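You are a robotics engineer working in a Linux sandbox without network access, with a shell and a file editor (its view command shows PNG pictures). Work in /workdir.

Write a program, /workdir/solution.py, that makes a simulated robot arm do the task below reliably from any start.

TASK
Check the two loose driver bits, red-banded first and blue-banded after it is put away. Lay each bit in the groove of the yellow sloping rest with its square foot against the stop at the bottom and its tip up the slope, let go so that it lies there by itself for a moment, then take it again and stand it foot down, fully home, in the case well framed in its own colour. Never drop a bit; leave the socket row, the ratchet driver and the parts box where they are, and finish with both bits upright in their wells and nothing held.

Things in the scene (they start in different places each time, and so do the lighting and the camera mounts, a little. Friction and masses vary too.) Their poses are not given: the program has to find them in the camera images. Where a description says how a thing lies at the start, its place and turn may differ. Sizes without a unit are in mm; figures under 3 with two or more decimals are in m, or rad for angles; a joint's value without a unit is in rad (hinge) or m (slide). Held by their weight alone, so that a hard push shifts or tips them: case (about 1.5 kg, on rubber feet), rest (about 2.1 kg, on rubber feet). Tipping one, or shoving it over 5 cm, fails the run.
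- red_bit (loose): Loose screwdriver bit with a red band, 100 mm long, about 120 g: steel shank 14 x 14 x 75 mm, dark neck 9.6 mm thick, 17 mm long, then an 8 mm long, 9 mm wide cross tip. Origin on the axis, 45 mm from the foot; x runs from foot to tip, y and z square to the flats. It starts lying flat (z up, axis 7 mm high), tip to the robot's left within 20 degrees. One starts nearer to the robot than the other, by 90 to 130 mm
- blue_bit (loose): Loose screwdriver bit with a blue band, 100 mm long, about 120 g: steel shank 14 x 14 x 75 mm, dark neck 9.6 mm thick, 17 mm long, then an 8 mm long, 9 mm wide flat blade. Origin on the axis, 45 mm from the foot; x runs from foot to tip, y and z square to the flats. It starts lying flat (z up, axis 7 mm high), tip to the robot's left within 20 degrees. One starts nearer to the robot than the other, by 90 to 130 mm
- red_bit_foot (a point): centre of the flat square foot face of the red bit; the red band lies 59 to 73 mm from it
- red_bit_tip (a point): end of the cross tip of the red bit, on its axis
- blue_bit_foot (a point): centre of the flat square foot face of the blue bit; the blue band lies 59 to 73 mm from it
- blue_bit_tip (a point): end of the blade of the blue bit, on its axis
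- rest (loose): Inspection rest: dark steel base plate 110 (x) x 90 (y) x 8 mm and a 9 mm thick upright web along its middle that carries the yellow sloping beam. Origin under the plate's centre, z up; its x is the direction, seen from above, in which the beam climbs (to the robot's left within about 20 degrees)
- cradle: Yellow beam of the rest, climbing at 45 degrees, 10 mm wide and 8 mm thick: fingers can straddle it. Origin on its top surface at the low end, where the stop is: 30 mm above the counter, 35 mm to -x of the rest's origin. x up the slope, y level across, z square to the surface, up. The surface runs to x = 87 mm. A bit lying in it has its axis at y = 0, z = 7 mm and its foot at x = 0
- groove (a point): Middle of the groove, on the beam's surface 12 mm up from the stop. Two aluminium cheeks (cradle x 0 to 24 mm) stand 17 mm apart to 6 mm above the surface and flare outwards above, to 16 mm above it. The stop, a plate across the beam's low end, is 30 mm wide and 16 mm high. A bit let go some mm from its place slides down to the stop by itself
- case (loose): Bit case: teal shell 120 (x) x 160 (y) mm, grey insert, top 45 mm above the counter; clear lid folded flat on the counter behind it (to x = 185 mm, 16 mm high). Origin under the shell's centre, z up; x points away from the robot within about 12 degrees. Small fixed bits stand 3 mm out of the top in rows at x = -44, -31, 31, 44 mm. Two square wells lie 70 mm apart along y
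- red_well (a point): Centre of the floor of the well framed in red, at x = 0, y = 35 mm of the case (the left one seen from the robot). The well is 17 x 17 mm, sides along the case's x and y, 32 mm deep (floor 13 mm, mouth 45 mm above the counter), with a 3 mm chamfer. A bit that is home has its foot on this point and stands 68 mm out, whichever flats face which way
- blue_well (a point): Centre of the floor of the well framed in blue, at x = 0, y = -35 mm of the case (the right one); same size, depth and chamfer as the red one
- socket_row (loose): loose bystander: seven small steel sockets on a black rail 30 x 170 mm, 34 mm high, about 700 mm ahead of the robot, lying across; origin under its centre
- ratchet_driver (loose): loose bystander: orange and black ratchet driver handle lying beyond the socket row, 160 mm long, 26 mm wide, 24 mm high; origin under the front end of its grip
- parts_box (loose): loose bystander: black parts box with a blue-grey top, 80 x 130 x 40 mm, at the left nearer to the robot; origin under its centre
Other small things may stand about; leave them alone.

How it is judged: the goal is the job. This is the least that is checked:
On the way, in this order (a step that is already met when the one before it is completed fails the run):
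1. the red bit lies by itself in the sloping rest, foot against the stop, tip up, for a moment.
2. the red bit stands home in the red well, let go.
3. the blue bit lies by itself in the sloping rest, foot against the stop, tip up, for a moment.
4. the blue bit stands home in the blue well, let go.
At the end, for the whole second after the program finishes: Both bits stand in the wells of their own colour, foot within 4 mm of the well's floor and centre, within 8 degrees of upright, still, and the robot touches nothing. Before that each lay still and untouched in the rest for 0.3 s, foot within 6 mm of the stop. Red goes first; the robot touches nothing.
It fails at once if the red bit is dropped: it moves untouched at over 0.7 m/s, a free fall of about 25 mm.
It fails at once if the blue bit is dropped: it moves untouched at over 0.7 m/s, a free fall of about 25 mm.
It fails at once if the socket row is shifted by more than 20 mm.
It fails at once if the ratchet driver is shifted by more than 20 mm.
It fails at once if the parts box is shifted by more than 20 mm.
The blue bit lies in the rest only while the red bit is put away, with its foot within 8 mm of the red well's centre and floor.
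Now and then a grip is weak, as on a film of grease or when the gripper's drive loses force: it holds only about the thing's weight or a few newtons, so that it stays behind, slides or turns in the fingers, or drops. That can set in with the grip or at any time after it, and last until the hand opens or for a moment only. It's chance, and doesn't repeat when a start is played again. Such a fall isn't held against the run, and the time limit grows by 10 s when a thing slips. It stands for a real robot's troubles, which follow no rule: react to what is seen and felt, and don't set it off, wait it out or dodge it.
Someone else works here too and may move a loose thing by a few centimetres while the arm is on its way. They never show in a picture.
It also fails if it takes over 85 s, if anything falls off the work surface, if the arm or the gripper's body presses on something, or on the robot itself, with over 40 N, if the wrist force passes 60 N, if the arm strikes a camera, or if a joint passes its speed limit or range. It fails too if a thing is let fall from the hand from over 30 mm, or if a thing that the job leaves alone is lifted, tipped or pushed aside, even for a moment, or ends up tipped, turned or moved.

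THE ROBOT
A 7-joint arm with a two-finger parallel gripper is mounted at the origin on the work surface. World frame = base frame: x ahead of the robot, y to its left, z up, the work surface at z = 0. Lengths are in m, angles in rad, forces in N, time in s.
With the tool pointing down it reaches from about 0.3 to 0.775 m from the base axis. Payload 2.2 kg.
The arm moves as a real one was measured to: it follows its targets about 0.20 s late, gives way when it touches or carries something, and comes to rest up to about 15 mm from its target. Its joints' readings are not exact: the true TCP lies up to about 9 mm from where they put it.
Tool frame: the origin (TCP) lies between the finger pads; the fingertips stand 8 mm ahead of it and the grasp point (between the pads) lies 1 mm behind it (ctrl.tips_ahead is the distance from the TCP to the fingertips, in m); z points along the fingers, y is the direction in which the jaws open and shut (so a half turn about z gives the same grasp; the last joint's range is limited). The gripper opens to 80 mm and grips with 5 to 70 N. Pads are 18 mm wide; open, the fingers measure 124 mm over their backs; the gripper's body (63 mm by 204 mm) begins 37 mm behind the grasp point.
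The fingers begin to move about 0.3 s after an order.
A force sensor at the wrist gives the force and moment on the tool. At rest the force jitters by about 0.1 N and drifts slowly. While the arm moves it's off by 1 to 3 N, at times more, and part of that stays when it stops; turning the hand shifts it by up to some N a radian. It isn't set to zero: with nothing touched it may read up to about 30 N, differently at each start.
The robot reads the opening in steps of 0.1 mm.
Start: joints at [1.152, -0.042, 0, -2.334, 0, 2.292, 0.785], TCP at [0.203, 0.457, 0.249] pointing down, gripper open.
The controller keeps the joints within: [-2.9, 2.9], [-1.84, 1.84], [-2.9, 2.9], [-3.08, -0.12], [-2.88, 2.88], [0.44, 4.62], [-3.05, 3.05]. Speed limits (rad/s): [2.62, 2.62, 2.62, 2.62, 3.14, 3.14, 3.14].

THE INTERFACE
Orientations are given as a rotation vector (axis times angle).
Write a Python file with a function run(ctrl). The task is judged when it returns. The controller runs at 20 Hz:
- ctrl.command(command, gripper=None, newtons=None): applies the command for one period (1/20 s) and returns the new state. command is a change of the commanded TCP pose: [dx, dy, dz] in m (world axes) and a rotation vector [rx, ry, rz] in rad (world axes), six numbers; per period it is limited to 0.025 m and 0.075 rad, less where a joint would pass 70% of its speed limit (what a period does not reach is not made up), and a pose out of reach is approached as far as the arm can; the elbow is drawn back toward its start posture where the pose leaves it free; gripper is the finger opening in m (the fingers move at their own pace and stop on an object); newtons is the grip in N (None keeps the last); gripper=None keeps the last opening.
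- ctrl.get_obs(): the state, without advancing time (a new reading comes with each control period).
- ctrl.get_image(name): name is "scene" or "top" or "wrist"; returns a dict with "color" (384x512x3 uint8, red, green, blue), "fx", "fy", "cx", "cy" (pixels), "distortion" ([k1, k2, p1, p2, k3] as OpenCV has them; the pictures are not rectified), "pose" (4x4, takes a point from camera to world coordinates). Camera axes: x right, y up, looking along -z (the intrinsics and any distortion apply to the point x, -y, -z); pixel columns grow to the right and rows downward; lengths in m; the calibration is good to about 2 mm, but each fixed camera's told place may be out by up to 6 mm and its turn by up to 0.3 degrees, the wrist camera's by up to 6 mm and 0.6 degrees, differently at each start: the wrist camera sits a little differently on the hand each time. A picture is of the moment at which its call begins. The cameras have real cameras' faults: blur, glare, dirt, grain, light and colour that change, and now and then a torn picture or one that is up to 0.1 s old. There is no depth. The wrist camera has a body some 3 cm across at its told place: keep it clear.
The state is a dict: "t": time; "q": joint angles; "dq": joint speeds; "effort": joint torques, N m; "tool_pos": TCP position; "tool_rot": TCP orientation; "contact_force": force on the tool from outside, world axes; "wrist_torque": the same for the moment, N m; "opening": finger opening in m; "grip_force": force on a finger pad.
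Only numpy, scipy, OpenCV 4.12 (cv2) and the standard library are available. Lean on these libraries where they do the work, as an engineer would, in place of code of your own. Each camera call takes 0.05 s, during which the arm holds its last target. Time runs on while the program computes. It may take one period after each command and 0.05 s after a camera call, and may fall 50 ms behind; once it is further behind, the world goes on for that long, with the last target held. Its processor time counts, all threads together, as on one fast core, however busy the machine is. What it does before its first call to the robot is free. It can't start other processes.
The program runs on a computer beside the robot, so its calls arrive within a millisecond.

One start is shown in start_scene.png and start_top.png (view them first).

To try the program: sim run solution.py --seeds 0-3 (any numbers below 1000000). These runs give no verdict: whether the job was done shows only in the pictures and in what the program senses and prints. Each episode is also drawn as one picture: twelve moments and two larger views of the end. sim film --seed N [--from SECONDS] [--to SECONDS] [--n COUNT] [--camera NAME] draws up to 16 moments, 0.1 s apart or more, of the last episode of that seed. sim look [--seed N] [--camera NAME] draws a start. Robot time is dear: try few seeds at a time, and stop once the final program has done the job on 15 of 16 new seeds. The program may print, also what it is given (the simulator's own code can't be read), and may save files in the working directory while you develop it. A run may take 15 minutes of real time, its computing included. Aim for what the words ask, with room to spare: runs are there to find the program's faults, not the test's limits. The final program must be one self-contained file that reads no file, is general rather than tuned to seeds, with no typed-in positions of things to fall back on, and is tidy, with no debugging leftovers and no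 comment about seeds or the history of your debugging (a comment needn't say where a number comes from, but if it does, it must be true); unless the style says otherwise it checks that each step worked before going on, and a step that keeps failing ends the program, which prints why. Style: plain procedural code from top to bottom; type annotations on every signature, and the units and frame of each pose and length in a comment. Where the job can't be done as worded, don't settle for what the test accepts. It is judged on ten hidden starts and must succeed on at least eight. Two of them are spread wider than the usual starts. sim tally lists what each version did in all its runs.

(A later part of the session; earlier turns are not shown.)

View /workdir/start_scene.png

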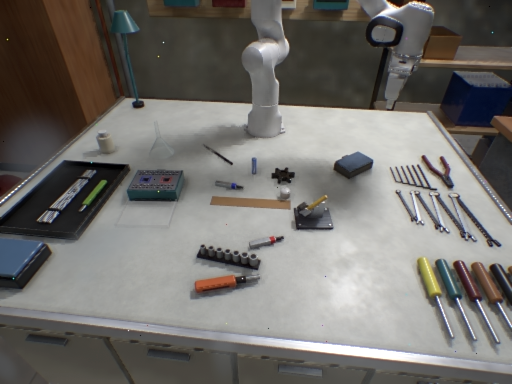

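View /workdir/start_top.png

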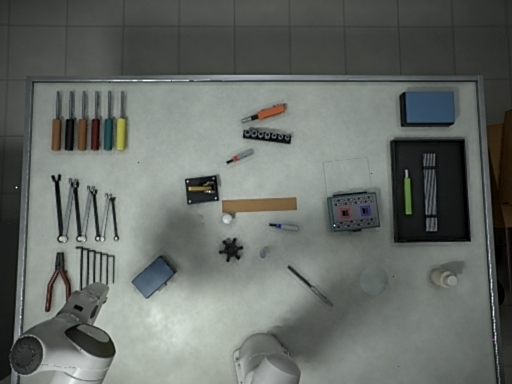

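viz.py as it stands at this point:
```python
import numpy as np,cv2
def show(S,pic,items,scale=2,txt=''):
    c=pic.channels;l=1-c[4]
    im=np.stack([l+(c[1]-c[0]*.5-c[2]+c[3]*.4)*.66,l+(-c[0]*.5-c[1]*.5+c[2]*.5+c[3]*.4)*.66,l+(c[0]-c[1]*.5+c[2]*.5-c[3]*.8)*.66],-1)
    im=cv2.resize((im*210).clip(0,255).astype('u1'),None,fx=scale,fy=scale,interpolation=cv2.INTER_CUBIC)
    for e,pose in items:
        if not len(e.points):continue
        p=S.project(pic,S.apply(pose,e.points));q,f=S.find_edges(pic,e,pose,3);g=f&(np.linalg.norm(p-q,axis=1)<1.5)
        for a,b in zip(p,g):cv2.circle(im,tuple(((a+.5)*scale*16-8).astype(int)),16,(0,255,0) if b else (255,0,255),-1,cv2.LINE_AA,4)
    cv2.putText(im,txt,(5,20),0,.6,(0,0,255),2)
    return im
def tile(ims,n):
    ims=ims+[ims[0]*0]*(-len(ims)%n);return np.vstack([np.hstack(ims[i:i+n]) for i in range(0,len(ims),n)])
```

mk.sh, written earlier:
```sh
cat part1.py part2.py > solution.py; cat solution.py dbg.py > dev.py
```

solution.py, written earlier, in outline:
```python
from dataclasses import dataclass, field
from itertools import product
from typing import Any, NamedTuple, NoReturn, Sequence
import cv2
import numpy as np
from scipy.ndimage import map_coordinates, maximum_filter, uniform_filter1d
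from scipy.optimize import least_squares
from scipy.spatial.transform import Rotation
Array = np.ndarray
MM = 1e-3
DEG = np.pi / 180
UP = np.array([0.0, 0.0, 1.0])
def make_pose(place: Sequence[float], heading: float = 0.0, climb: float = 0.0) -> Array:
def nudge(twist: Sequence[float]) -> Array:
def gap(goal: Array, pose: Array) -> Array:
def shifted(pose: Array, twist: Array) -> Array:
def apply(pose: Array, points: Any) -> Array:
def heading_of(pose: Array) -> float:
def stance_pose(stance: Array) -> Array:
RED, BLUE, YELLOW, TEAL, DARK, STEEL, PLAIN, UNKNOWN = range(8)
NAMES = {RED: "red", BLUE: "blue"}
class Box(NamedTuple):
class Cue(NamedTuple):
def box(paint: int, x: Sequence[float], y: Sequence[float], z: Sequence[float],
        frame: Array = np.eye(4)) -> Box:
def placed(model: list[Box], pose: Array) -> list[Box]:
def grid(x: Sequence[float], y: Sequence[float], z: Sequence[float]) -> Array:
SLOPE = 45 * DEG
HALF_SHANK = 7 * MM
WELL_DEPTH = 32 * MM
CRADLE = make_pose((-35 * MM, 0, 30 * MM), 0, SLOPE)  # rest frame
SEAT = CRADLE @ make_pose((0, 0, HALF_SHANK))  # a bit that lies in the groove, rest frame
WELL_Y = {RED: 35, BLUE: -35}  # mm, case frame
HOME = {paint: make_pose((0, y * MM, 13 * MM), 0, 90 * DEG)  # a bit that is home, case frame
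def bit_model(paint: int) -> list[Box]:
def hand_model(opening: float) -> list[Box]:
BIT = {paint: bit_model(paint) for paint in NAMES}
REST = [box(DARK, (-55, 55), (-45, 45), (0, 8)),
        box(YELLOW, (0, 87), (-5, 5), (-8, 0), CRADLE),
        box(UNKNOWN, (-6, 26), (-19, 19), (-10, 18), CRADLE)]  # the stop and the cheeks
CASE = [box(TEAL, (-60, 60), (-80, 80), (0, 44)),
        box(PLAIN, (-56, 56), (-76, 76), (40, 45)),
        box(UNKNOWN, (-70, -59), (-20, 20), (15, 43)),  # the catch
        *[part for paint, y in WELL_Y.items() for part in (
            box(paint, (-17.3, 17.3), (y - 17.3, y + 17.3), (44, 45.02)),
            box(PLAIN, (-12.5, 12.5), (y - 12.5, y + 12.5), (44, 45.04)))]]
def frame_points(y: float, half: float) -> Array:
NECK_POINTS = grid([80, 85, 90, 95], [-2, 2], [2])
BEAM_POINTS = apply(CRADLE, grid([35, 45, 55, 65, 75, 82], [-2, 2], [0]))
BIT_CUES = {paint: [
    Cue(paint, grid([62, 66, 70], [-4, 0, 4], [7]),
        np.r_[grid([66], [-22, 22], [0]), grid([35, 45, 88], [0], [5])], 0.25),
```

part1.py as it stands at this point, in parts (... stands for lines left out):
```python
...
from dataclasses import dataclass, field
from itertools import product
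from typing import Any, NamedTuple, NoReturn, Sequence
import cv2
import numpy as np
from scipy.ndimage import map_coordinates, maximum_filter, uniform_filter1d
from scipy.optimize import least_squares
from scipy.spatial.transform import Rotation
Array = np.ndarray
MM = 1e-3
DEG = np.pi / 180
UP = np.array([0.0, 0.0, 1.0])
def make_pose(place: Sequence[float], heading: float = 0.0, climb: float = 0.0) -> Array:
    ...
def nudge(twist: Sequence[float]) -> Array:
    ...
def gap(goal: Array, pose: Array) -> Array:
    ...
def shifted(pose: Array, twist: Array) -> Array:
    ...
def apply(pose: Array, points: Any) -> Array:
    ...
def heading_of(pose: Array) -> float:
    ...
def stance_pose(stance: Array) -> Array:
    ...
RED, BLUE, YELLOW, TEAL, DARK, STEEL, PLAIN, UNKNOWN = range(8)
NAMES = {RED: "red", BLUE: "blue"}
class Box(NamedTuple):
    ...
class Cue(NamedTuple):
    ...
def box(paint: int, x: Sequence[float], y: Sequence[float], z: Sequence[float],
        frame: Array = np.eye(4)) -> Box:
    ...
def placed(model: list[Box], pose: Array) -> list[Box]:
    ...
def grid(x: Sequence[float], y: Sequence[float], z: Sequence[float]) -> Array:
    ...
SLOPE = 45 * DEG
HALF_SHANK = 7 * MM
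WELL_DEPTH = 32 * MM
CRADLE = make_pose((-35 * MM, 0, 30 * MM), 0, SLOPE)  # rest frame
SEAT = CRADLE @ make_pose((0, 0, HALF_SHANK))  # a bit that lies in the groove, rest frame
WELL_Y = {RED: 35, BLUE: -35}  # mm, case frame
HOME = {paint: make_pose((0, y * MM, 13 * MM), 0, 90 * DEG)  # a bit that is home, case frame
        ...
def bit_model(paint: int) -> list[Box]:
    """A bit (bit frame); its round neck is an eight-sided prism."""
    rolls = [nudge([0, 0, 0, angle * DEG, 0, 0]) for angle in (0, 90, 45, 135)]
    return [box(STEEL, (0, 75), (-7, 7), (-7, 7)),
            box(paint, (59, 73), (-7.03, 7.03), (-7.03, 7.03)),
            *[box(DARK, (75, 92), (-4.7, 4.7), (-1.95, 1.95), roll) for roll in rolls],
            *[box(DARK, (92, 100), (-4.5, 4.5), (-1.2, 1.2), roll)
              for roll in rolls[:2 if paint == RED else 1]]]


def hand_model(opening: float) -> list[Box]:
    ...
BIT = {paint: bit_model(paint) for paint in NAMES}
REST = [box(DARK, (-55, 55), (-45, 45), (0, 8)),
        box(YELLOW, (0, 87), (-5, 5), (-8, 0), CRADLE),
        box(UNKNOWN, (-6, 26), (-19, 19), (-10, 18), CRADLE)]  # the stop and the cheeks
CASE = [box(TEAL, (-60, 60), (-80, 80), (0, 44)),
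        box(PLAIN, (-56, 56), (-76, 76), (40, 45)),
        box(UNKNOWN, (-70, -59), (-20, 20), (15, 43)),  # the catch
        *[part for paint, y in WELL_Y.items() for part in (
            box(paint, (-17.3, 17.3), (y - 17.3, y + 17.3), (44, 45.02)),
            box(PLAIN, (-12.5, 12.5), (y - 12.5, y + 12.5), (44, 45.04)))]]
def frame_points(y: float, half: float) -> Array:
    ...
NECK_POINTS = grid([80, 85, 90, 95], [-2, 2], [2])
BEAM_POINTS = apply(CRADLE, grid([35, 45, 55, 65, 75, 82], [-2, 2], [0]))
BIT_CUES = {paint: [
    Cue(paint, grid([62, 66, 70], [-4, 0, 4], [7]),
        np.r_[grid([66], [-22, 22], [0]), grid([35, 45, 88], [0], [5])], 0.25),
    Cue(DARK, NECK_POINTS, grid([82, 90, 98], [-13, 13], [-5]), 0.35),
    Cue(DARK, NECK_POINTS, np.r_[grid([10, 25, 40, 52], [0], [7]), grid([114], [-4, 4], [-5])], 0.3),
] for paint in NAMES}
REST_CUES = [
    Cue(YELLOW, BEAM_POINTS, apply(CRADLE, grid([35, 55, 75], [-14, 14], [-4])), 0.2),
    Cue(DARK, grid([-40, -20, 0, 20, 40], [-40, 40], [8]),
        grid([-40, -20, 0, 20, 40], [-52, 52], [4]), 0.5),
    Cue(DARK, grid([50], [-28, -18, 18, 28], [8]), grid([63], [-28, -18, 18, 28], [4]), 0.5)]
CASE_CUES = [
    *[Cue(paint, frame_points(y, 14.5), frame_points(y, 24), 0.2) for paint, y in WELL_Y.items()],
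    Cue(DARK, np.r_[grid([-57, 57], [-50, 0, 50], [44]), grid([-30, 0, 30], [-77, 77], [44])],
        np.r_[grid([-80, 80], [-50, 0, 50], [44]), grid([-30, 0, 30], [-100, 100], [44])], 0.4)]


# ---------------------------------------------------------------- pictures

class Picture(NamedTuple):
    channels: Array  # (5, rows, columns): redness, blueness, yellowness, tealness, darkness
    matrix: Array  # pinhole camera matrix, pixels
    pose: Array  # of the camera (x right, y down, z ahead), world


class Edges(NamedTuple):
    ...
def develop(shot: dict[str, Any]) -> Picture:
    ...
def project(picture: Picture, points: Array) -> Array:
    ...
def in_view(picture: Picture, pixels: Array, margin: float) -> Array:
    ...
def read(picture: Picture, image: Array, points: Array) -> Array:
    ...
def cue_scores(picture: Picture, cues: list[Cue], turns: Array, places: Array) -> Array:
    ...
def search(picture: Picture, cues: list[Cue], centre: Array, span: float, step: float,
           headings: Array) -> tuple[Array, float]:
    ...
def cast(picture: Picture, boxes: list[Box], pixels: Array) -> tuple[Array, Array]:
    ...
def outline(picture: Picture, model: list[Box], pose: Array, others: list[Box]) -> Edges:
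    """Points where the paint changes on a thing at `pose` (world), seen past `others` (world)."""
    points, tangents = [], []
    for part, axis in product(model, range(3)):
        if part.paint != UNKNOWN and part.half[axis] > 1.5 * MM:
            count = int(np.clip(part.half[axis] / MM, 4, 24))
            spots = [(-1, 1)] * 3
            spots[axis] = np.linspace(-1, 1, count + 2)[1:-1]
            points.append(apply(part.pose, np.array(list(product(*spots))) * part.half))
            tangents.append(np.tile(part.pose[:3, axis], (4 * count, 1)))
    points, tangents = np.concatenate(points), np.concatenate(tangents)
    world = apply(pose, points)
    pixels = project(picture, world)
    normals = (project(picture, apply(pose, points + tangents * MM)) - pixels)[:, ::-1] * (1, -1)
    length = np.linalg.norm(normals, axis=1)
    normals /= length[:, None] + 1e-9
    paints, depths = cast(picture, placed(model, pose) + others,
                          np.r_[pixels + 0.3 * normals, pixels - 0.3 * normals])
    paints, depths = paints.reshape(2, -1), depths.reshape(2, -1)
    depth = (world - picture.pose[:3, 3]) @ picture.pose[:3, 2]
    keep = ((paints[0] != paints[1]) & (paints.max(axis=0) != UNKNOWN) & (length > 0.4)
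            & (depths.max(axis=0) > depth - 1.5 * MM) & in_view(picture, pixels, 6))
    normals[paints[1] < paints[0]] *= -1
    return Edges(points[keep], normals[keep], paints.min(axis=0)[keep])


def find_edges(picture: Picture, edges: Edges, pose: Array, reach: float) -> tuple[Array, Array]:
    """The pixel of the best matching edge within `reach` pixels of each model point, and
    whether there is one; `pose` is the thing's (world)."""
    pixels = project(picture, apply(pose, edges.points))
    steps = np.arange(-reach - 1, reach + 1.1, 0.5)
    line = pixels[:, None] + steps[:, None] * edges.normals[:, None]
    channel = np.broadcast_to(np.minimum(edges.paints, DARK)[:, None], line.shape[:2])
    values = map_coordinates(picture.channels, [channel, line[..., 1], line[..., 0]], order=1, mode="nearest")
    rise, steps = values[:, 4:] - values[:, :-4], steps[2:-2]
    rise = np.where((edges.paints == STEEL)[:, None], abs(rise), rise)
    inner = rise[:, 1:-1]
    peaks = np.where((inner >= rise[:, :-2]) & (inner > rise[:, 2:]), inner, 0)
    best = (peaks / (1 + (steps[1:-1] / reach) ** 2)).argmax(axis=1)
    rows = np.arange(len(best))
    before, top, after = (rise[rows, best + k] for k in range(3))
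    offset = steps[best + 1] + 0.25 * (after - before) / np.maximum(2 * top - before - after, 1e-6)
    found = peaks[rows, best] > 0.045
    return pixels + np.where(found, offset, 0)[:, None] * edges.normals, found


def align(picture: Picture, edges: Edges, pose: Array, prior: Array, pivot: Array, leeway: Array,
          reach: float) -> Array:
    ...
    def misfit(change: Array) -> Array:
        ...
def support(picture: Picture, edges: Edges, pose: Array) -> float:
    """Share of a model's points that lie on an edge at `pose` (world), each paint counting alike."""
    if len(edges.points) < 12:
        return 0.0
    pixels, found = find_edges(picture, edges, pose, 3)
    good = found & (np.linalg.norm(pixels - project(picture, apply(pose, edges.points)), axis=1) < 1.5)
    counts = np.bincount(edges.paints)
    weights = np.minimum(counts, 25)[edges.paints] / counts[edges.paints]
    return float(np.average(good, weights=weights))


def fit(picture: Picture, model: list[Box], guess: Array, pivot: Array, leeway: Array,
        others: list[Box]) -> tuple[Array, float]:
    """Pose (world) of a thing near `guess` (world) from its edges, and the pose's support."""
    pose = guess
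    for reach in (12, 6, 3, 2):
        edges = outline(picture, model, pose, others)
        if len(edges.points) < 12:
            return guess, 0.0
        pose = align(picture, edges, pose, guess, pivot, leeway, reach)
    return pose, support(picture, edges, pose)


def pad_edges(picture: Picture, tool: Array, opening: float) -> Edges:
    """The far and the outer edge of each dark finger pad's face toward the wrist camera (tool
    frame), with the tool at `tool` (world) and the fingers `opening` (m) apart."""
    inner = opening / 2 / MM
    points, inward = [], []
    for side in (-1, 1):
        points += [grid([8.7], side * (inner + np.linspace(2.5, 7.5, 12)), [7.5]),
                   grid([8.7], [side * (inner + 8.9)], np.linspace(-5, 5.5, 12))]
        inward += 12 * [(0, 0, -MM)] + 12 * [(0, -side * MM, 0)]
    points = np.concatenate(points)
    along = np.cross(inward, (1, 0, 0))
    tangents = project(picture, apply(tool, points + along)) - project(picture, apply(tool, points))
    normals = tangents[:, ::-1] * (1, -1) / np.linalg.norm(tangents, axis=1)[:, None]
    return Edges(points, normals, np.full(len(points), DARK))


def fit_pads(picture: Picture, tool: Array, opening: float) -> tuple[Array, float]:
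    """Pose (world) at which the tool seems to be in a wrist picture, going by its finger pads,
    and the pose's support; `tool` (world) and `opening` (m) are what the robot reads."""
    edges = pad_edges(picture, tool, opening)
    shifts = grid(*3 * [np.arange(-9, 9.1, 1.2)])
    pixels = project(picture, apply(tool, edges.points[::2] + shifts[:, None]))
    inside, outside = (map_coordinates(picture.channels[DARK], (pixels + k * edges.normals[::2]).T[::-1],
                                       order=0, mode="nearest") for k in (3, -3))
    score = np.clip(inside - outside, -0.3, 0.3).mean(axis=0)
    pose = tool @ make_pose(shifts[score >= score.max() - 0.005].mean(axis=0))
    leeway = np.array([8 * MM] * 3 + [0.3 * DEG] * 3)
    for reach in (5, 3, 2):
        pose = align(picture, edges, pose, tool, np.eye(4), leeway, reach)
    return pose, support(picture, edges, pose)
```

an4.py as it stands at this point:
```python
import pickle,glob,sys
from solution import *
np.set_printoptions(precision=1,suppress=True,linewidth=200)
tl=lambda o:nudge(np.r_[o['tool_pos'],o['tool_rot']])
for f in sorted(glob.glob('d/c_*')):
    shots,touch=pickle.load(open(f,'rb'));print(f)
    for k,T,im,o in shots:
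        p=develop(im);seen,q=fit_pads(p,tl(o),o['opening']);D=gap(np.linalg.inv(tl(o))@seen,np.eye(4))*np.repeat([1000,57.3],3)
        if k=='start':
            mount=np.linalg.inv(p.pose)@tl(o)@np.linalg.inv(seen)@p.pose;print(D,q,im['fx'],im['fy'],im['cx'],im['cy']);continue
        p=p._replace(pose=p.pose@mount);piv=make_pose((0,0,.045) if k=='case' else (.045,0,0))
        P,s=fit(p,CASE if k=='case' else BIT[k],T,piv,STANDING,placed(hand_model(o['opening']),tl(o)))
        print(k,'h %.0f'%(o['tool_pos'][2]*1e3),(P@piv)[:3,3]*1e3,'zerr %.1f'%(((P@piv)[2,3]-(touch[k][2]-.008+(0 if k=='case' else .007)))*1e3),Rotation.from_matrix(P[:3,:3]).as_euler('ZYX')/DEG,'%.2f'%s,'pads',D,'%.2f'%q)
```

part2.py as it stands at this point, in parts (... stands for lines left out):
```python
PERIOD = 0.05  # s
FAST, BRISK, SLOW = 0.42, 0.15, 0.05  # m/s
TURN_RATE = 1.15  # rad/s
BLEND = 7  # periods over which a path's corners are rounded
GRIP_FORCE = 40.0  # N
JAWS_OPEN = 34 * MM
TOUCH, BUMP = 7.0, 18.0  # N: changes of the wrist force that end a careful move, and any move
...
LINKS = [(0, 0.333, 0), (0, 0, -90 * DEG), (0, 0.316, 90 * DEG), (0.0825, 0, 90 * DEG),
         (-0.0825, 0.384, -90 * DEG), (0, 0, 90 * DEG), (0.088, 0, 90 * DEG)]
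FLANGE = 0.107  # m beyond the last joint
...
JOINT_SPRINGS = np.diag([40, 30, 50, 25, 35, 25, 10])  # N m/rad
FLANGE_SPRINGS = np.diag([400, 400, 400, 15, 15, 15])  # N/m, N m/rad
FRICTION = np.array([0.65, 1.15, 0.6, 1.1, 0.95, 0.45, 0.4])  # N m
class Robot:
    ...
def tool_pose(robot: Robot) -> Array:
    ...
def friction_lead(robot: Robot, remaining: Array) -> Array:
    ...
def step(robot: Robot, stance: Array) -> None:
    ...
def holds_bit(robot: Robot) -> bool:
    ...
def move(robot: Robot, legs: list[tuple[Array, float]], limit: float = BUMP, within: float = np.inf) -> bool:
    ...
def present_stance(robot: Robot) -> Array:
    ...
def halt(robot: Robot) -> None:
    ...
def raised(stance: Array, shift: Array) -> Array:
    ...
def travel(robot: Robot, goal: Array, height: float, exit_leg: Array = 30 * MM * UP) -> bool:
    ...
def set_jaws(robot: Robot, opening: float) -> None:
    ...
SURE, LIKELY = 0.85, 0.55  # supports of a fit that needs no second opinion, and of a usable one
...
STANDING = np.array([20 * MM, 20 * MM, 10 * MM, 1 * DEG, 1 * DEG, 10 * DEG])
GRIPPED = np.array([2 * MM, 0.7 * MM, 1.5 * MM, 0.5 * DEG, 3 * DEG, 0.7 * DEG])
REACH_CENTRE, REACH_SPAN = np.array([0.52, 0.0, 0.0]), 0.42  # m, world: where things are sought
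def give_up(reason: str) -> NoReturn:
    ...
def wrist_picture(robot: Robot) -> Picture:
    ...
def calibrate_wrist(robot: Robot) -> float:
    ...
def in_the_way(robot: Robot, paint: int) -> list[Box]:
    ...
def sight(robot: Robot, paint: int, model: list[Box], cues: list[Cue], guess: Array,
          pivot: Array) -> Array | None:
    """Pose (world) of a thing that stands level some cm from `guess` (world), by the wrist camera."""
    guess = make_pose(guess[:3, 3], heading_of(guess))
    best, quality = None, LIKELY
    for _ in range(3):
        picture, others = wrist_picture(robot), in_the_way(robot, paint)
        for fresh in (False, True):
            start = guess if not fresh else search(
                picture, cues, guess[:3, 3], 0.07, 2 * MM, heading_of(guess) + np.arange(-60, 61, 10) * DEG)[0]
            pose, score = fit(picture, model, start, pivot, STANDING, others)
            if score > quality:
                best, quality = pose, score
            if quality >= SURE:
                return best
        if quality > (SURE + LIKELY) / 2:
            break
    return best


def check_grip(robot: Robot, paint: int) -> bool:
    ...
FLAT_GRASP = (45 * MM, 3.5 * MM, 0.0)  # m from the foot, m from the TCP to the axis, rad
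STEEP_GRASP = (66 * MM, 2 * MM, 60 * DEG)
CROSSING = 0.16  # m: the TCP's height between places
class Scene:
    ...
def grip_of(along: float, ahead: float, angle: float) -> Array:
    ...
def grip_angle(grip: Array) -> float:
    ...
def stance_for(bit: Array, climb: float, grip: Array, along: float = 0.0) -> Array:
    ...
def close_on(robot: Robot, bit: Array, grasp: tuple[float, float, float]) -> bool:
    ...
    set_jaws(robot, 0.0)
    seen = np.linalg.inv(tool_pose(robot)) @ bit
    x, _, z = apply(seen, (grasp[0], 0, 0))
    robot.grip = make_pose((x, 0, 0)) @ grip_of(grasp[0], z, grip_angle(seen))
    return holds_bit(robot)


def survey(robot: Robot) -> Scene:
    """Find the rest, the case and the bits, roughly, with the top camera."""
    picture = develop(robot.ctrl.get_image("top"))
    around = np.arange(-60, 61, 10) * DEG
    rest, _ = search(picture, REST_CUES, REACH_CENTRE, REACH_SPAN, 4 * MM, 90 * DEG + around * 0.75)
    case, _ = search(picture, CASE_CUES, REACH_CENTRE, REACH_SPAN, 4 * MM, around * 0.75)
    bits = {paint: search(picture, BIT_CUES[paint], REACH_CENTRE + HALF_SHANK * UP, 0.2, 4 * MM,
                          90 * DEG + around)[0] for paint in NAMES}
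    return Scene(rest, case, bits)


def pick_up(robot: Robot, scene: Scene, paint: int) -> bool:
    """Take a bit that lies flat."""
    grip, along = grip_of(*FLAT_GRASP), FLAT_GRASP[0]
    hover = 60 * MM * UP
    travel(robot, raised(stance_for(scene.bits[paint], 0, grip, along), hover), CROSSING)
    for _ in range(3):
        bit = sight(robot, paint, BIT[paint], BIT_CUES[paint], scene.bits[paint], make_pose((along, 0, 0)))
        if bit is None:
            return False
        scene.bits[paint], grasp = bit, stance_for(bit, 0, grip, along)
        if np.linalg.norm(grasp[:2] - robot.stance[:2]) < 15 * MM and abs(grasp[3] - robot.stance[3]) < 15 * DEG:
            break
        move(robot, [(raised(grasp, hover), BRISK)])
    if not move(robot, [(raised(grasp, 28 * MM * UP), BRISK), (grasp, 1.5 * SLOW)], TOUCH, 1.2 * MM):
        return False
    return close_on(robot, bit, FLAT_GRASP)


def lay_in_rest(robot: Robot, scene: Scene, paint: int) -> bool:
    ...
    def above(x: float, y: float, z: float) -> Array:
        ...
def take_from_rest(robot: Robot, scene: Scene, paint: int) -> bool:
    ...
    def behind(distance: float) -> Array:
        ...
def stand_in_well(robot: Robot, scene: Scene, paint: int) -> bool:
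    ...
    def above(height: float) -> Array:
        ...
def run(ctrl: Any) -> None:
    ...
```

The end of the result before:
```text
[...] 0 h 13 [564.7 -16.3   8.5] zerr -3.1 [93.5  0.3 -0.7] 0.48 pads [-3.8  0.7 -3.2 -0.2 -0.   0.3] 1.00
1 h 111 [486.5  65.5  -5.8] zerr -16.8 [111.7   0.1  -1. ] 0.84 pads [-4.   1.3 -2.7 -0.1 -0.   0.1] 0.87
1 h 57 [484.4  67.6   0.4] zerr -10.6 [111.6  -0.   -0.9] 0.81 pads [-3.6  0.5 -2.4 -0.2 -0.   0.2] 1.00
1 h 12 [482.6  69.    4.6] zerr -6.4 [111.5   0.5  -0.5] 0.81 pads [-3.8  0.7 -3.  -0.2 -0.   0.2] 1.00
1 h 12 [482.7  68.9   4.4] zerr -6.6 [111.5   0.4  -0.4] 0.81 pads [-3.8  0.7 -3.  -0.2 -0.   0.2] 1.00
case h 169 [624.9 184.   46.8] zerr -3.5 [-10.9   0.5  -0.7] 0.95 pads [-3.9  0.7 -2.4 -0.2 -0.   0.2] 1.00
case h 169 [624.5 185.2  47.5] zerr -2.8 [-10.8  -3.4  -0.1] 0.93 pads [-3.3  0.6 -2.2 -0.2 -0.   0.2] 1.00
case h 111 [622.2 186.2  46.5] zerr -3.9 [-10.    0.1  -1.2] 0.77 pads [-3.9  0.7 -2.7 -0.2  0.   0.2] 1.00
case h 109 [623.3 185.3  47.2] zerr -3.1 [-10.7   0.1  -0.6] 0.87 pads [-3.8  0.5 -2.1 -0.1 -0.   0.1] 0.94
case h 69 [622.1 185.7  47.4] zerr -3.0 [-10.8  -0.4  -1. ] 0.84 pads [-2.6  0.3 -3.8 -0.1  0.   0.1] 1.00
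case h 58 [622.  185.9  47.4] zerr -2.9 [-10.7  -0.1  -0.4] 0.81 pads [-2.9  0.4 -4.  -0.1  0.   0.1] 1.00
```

```bash
cd /workdir; sed -i 's/grid(\[8.7\], side \* (inner + np.linspace(2.5, 7.5, 12)), \[7.5\])/grid([9.2], side * (inner + np.linspace(2.5, 7.5, 12)), [4.3])/; s/grid(\[8.7\], \[side \* (inner + 8.9)\], np.linspace(-5, 5.5, 12))/grid([9.2], [side * (inner + 8.9)], np.linspace(-8, 2.5, 12))/' part1.py; sh mk.sh
cat > an5.py <<'E'
import pickle,glob,sys,solution as S
from solution import *
from viz import *
tl=lambda o:nudge(np.r_[o['tool_pos'],o['tool_rot']]);ims=[];raw=[]
for f in sorted(glob.glob('d/c_*')):
    shots,touch=pickle.load(open(f,'rb'))
    for k,T,im,o in shots:
        p=develop(im)
        if k=='start':
            seen,q=fit_pads(p,tl(o),o['opening']);mount=np.linalg.inv(p.pose)@tl(o)@np.linalg.inv(seen)@p.pose;continue
        if k=='case' or o['tool_pos'][2]<.0135 and k==0:continue
        p=p._replace(pose=p.pose@mount);piv=make_pose((.045,0,0));oth=placed(hand_model(o['opening']),tl(o))
        P,s=fit(p,BIT[k],T,piv,STANDING,oth);c=project(p,apply(P,(.06,0,0))).astype(int);y=min(max(c[1]-80,0),384-160)
        ims.append(show(S,p,[(outline(p,BIT[k],P,oth),P)],4)[y*4:y*4+640,c[0]*4-140:c[0]*4+140])
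        raw.append(cv2.resize(im['color'][y:y+160,c[0]-35:c[0]+35,::-1],None,fx=4,fy=4,interpolation=cv2.INTER_CUBIC))
cv2.imwrite('d/m.png',tile(ims[:7]+raw[:7]+ims[7:14],7))
E
python3 an5.py
```

View /workdir/d/m.png

View /workdir/pics/film_6_1.png

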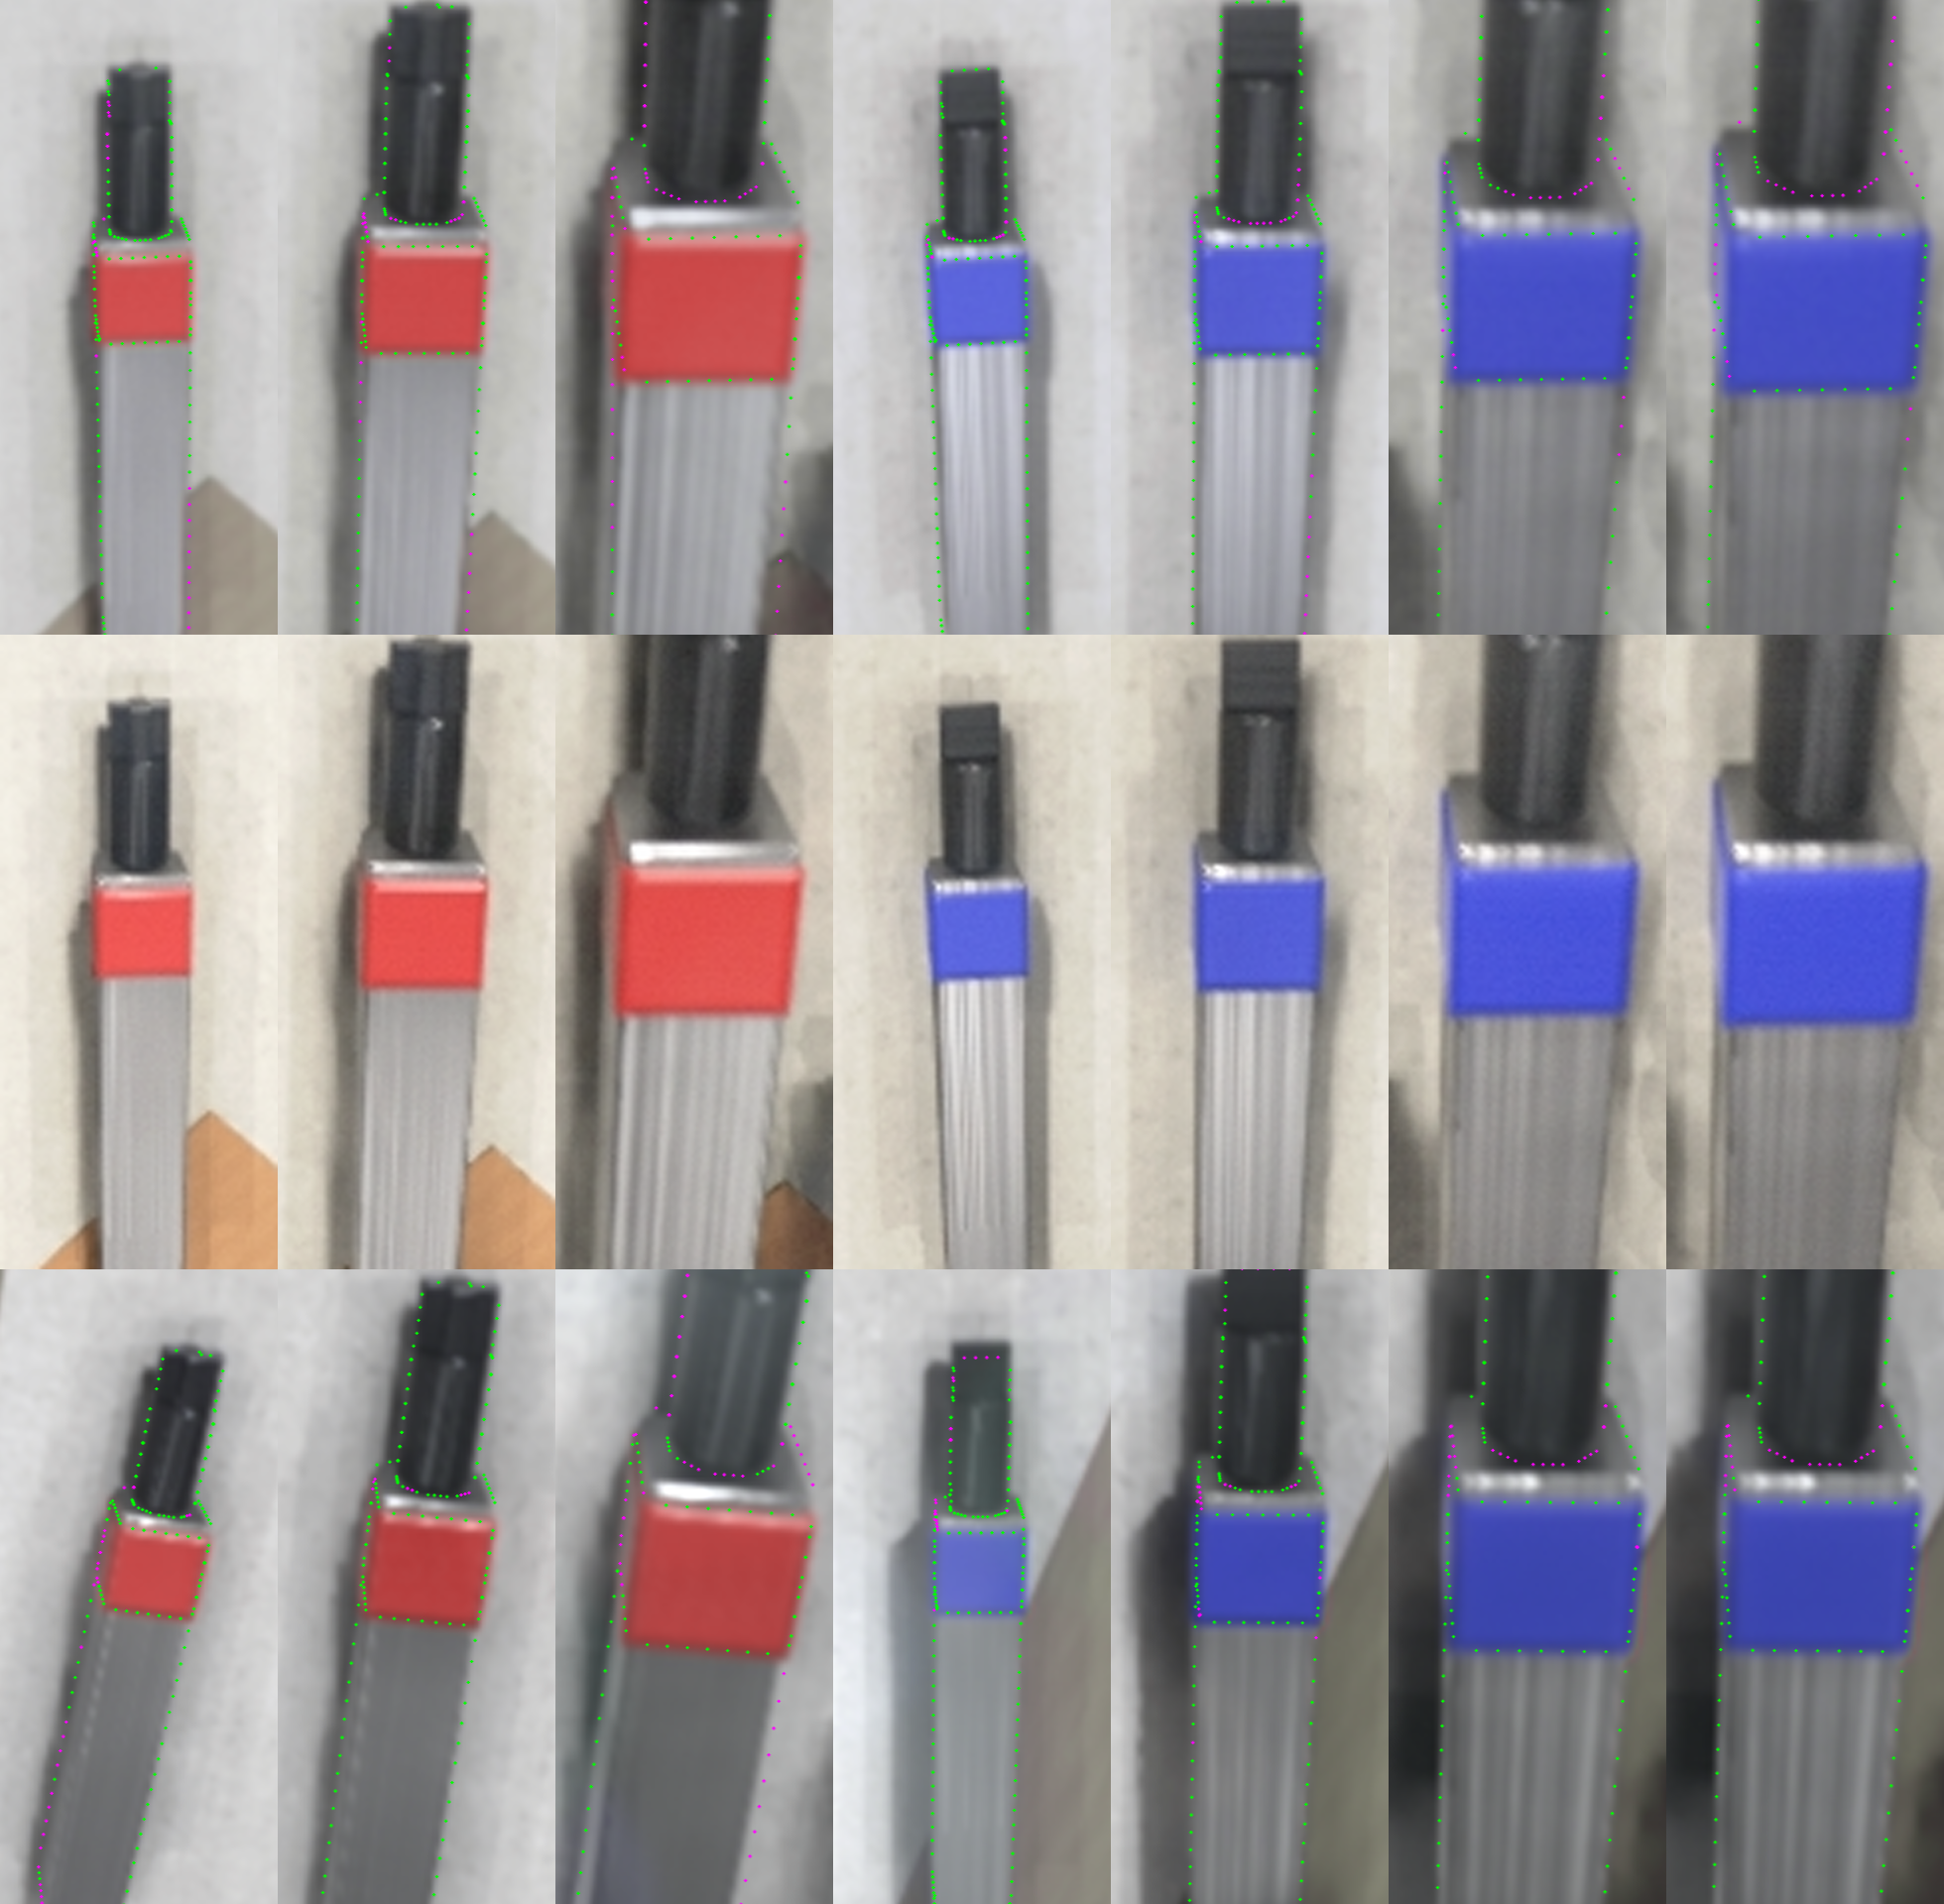

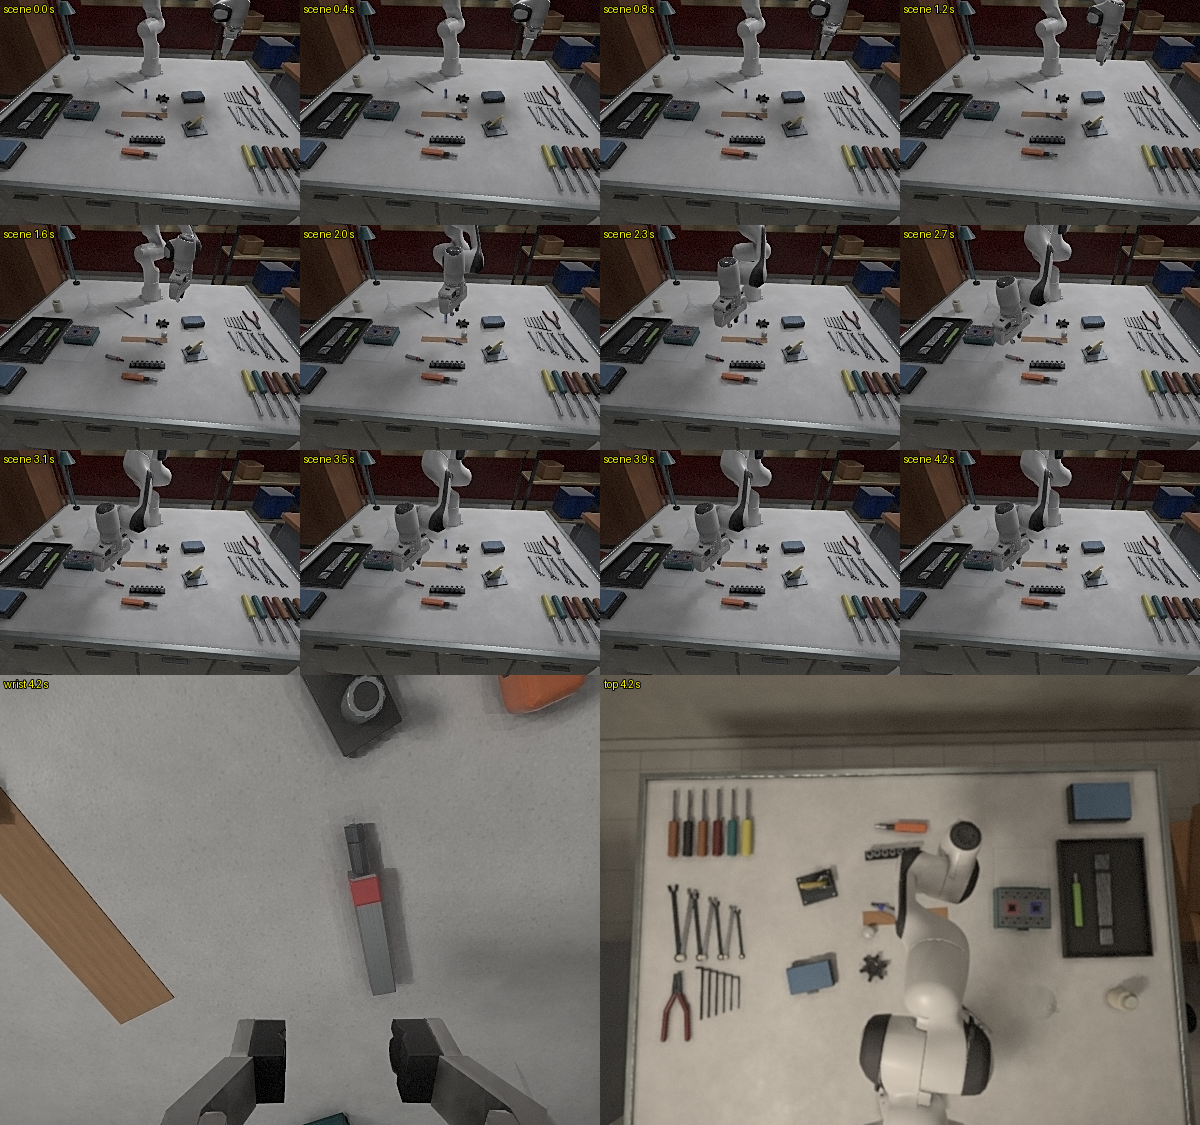

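```bash
cd /workdir; python3 - <<'E'
s=open('part1.py').read()
s=s.replace('''    return [box(STEEL, (0, 75), (-7, 7), (-7, 7)),
            box(paint, (59, 73), (-7.03, 7.03), (-7.03, 7.03)),
            *[box(DARK, (75, 92), (-4.7, 4.7), (-1.95, 1.95), roll) for roll in rolls],''','''    return [box(STEEL, (0, 59), (-7, 7), (-7, 7)),
            box(paint, (59, 73), (-7.2, 7.2), (-7.2, 7.2)),
            box(STEEL, (73, 75), (-7, 7), (-7, 7)),
            *[box(DARK, (75, 92), (-4.4, 4.4), (-1.82, 1.82), roll) for roll in rolls],''')
s=s.replace("part.half[axis] > 1.5 * MM","part.half[axis] > 2.5 * MM").replace("np.clip(part.half[axis] / MM, 4, 24)","np.clip(part.half[axis] / MM / 2, 10, 24)")
s=s.replace('''def find_edges(''','''def best_of(picture: Picture, edges: Edges, poses: Array) -> tuple[Array, float]:
    """The one of many poses (world) with the most contrast across the model's edges, and how much."""
    pixels = project(picture, edges.points @ poses[:, :3, :3].transpose(0, 2, 1) + poses[:, None, :3, 3])
    channel = np.broadcast_to(np.minimum(edges.paints, DARK), pixels.shape[:2])
    inside, outside = (map_coordinates(picture.channels, [channel, at[..., 1], at[..., 0]], order=0, mode="nearest")
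                       for at in (pixels + 2.5 * edges.normals, pixels - 2.5 * edges.normals))
    rise = np.where(edges.paints == STEEL, abs(inside - outside), inside - outside)
    scores = np.tanh(rise / 0.2).mean(axis=1)
    return poses[scores.argmax()], float(scores.max())


def sharpen(picture: Picture, model: list[Box], guess: Array, anchor: Array, others: list[Box]) -> Array:
    """Improve the heading and distance of a level pose (world) whose point `anchor` (m, the
    thing's frame) already lies right in the picture."""
    edges = outline(picture, model, guess, others)
    if len(edges.points) < FEW_POINTS:
        return guess
    centre = apply(guess, anchor)
    ray = (centre - picture.pose[:3, 3]) / np.linalg.norm(centre - picture.pose[:3, 3])
    places = centre + (np.arange(-14, 15, 4)[:, None, None] * MM * ray + grid([-1, 0, 1], [-1, 0, 1], [0])).reshape(-1, 3)
    turned = [make_pose((0, 0, 0), heading_of(guess) + turn * DEG) @ make_pose(-anchor)
              for turn in np.arange(-15, 16, 1.5)]
    poses = np.repeat([turned], len(places), axis=0)
    poses[..., :3, 3] += places[:, None]
    return best_of(picture, edges, poses.reshape(-1, 4, 4))[0]


def find_edges(''')
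s=s.replace("len(edges.points) < 12","len(edges.points) < FEW_POINTS").replace('''class Picture(NamedTuple):''','''FEW_POINTS = 20  # a thing that shows fewer edge points counts as hidden


class Picture(NamedTuple):''')
s=s.replace('''    pixels = project(picture, apply(tool, edges.points[::2] + shifts[:, None]))
    inside, outside = (map_coordinates(picture.channels[DARK], (pixels + k * edges.normals[::2]).T[::-1],
                                       order=0, mode="nearest") for k in (3, -3))
    score = np.clip(inside - outside, -0.3, 0.3).mean(axis=0)
    pose = tool @ make_pose(shifts[score >= score.max() - 0.005].mean(axis=0))
''','''    poses = np.repeat([tool], len(shifts), axis=0)
    poses[:, :3, 3] += shifts
    pose, _ = best_of(picture, edges, poses)
''').replace("np.arange(-9, 9.1, 1.2)","np.arange(-9, 9.1, 1.5)")
s=s.replace('''        others: list[Box]) -> tuple[Array, float]:
    """Pose (world) of a thing near''','''        others: list[Box], reach: float = 12) -> tuple[Array, float]:
    """Pose (world) of a thing near''').replace('''    for reach in (12, 6, 3, 2):
        edges = outline''','''    for reach in (reach, reach / 2 + 1, 3, 2):
        edges = outline''')
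open('part1.py','w').write(s)
s=open('an4.py').read()
s=s.replace("P,s=fit(p,CASE if k=='case' else BIT[k],T,piv,STANDING,placed(hand_model(o['opening']),tl(o)))","""M,C=(CASE,CASE_CUES) if k=='case' else (BIT[k],BIT_CUES[k]);oth=placed(hand_model(o['opening']),tl(o));import time;t=time.time()
        g=search(p,C,np.r_[T[:2,3],0 if k=='case' else .007],.07,.002,heading_of(T)+np.arange(-60,61,10)*DEG)[0];g=sharpen(p,M,g,C[0].high.mean(0),oth);P,s=fit(p,M,g,piv,STANDING,oth,6);print('%.2f'%(time.time()-t),end=' ')""")
open('an4.py','w').write(s)
E
sh mk.sh; OMP_NUM_THREADS=1 python3 an4.py
```

```text
d/c_18090690.pkl
[-3.1  2.2 -0.9  0.1 -0.  -0.1] 1.0 312.512 312.072 253.62800000000001 191.756
1.02 0 h 110 [465.4 131.   10.5] zerr -0.4 [135.5   0.5  -0.5] 0.83 pads [-2.   2.8 -1.4  0.  -0.  -0. ] 1.00
0.12 0 h 71 [464.7 132.   11.1] zerr 0.2 [135.5   0.9  -0.9] 0.84 pads [-2.8  2.4 -1.7  0.1 -0.  -0. ] 1.00
0.14 0 h 21 [463.3 133.   11.3] zerr 0.4 [135.3  -0.1  -0.1] 0.81 pads [-2.6  2.1 -1.4  0.1 -0.  -0.1] 1.00
0.11 0 h 12 [465.3 132.    8.1] zerr -2.7 [135.3  -0.4   0.5] 0.83 pads [-2.7  2.3 -2.   0.1 -0.  -0.1] 1.00
0.14 1 h 111 [579.3 -15.9  10.6] zerr -1.2 [94.8  1.  -0.2] 0.94 pads [-3.7  2.2 -1.4  0.  -0.  -0. ] 1.00
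0.12 1 h 69 [579.1 -15.   10.6] zerr -1.1 [95.1  1.2 -0.4] 0.94 pads [-2.8  2.3 -1.5  0.1 -0.  -0.1] 1.00
0.12 1 h 21 [578.8 -13.7  11. ] zerr -0.8 [95.5  0.2 -0.1] 0.93 pads [-2.8  2.1 -1.4  0.1 -0.  -0.1] 1.00
0.11 1 h 13 [578.6 -13.5  11. ] zerr -0.8 [95.4  0.2 -0. ] 0.93 pads [-2.8  2.3 -1.8  0.1 -0.  -0.1] 1.00
1.43 case h 169 [523.2 311.3  48.7] zerr -1.3 [ 4.7 -0.3 -0.3] 1.00 pads [-3.2  2.4 -1.1  0.  -0.  -0. ] 1.00
0.31 case h 169 [524.2 312.3  49.8] zerr -0.2 [ 4.6 -2.3 -0.2] 0.93 pads [ 4.4 -1.8 -9.6 -0.  -0.   0.1] 1.00
0.24 case h 110 [520.7 312.5  48.6] zerr -1.4 [ 4.7 -1.   0.5] 0.74 pads [-3.   2.3 -1.4  0.1  0.  -0.1] 1.00
0.27 case h 111 [521.7 312.4  50.1] zerr 0.2 [ 4.8  0.1 -0.3] 0.88 pads [-3.   2.3 -1.3  0.  -0.  -0. ] 0.85
0.19 case h 68 [521.7 304.1  48.4] zerr -1.5 [ 4.8 -1.5 -0. ] 0.44 pads [-1.9  1.9  1.5  0.  -0.   0. ] 0.94
0.16 case h 58 [520.8 312.5  48.4] zerr -1.5 [ 4.8 -1.5  0.4] 0.76 pads [-2.3  2.1 -2.  -0.1 -0.   0.2] 1.00
d/c_18097354.pkl
[-4.6  0.8  1.1 -0.2 -0.   0.3] 0.9791666666666667 312.512 312.072 253.62800000000001 191.756
0.39 0 h 110 [565.6 -18.   11.7] zerr 0.2 [91.7  0.6 -0.7] 0.90 pads [-4.4  0.7  0.6 -0.2 -0.   0.3] 1.00
0.14 0 h 71 [565.  -17.6  10.6] zerr -1.0 [91.6  0.8 -0.9] 0.91 pads [-4.   0.7  0.6 -0.2 -0.   0.2] 1.00
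0.18 0 h 23 [563.9 -15.9  11.7] zerr 0.2 [91.5  0.2 -1. ] 0.81 pads [-4.1  0.5  0.5 -0.2 -0.   0.2] 1.00
0.15 0 h 13 [563.7 -15.9  11.6] zerr 0.1 [91.4  0.5 -1. ] 0.77 pads [-4.3  0.7  0.  -0.2 -0.   0.3] 1.00
0.15 1 h 111 [483.9  69.6   9.1] zerr -1.9 [111.9   0.7  -0.8] 0.79 pads [-4.5  1.3  0.5 -0.1 -0.   0.1] 0.87
0.13 1 h 57 [482.6  70.4  10. ] zerr -1.0 [111.9   0.7  -0.9] 0.83 pads [-4.1  0.5  0.8 -0.2 -0.   0.2] 1.00
0.13 1 h 12 [481.3  71.3  10.4] zerr -0.6 [111.6   0.   -0.4] 0.82 pads [-4.3  0.7  0.1 -0.2 -0.   0.2] 1.00
0.13 1 h 12 [481.3  71.3  10.4] zerr -0.6 [111.6   0.   -0.4] 0.82 pads [-4.3  0.7  0.1 -0.2 -0.   0.2] 1.00
2.14 case h 169 [625.1 184.4  49.4] zerr -0.9 [-10.9   0.3  -0.7] 0.99 pads [-4.4  0.7  0.7 -0.2 -0.   0.2] 1.00
0.30 case h 169 [624.6 184.8  50.5] zerr 0.2 [-10.8  -3.3   0.1] 0.93 pads [-3.8  0.7  1.  -0.2 -0.   0.2] 1.00
0.17 case h 111 [622.2 186.1  48.5] zerr -1.8 [-10.6  -1.4  -0.4] 0.79 pads [-4.4  0.7  0.4 -0.2  0.   0.2] 1.00
0.17 case h 109 [623.3 185.8  50.4] zerr 0.1 [-10.8   0.1  -0.5] 0.85 pads [-4.3  0.5  1.1 -0.1 -0.   0.1] 0.94
0.18 case h 69 [622.1 185.9  48.7] zerr -1.6 [-10.8  -2.1  -0.6] 0.72 pads [-3.1  0.3 -0.6 -0.1 -0.   0.1] 1.00
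0.15 case h 58 [622.  186.1  48.4] zerr -1.9 [-10.6  -2.2   0. ] 0.76 pads [-3.4  0.4 -0.9 -0.1  0.   0.1] 1.00
```

```bash
cd /workdir; python3 - <<'E'
s=open('part2.py').read()
a=s.index("        for fresh in (False, True):");b=s.index("            if score > quality:")
s=s[:a]+'''        found, _ = search(picture, cues, guess[:3, 3], 0.07, 2 * MM, heading_of(guess) + np.arange(-60, 61, 10) * DEG)
        for start, reach in ((sharpen(picture, model, found, cues[0].high.mean(axis=0), others), 7), (guess, 14)):
            pose, score = fit(picture, model, start, pivot, STANDING, others, reach)
'''+s[b:]
s=s.replace('''    if not move(robot, [(raised(grasp, 28 * MM * UP), BRISK), (grasp, 1.5 * SLOW)], TOUCH, 1.2 * MM):
        return False
''','''    if not move(robot, [(raised(grasp, 28 * MM * UP), BRISK), (raised(grasp, 3 * MM * UP), 1.5 * SLOW)], TOUCH):
        return False
    ground = feel_ground(robot)
    if ground is not None:
        bit = shifted(bit, np.r_[(ground + HALF_SHANK - apply(bit, (along, 0, 0))[2]) * UP, 0, 0, 0])
''')
s=s.replace('''def survey(''','''def feel_ground(robot: Robot) -> float | None:
    """Lower the fingertips until they touch, and aim 2 mm above that; returns the height (m, world) felt."""
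    free = robot.state["contact_force"][2]
    for _ in range(24):
        step(robot, raised(robot.stance, -0.8 * MM * UP))
        if robot.state["contact_force"][2] - free > 2.5:
            height = robot.state["tool_pos"][2]
            robot.stance = np.r_[robot.stance[:2], height + 2 * MM, robot.stance[3:]]
            return height - robot.ctrl.tips_ahead
    return None


def survey(''')
open('part2.py','w').write(s)
E
sh mk.sh; sim run dev.py --seeds 1; cat $(ls -t d/r_*.txt|head -1)
```

```text
seed 1: ran (12.05 s, 0.3 s of it while the program computed)
  peaks (forces smoothed over 0.04 s; joint_speed as a share of its limit): {'wrist_N': 4.05, 'joint_speed': 0.37}
  printed:
    failed g
    LOG 18260306 10.8 grip False [-45.2 0. 1.5 -0.7] -> [-45.2 0. 1.5 -0.7] | 10.8 << lay_in_rest False
seed 1 drawn, picture: /workdir/pics/film_7_1.png
1 run
  0.1   calib 1.0 [ 7.2 -0.4  4.6  0.   0.   0. ]
  0.1    search [593.  274.1   0. ] 106 0.67
  0.1    search [ 513.7 -339.4    0. ] -0 0.50
  0.1    search [ 627.6 -162.5    7. ] 62 0.72
  0.1    search [499.1  18.4   7. ] 65 0.69
  0.1 >> pick_up 0
  4.0   move True err [ 0.1  3.1 -1.9  0.8  0.1 -0. ] dF [-0.6  0.7 -1.3] max 4.5 open 34.0 grip 0
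  4.0    search [ 641.9 -180.1    7. ] 60 0.80
  4.0    fit#0 9 q=0.96 [ 672.1 -144.8    7.5] d [ 2.6  0.2  2.2 -0.4 -0.7  3.4]
  5.3   move True err [ 0.7  2.2 -0.3  0.1 -0.2  0. ] dF [1.2 0.2 1.3] max 2.9 open 34.0 grip 0
  5.3    search [ 642.4 -179.3    7.6] 59 0.81
  5.3    fit#1 9 q=0.93 [ 673.1 -144.1    7.8] d [ 1.4 -1.  -1.7 -0.8 -0.4  1. ]
  6.8   move True err [ 0.1  0.3  0.1 -0.   0.1  0. ] dF [ 0.2  0.  -0.8] max 1.7 open 34.0 grip 0
  7.9   jaws 13.6 grip 40
  7.9 << pick_up True
  7.9 >> lay_in_rest 0
 10.7   move True err [ 2.  -2.7  0.8 -0.2 -0.3 -0.1] dF [ 0.4  0.2 -2.2] max 4.1 open 13.6 grip 40
 10.7    fit#2 9 q=0.38 [598.3 231.9 113.8] d [ 2.4  1.2  0.3  0.3  0.1 -0.2]
 10.8    fit#3 9 q=0.37 [597.9 232.2 113.6] d [ 2.4  1.2  0.3  0.6  0.2 -0.2]
 10.8   grip False [-45.2   0.    1.5  -0.7] -> [-45.2   0.    1.5  -0.7]
 10.8 << lay_in_rest False
```

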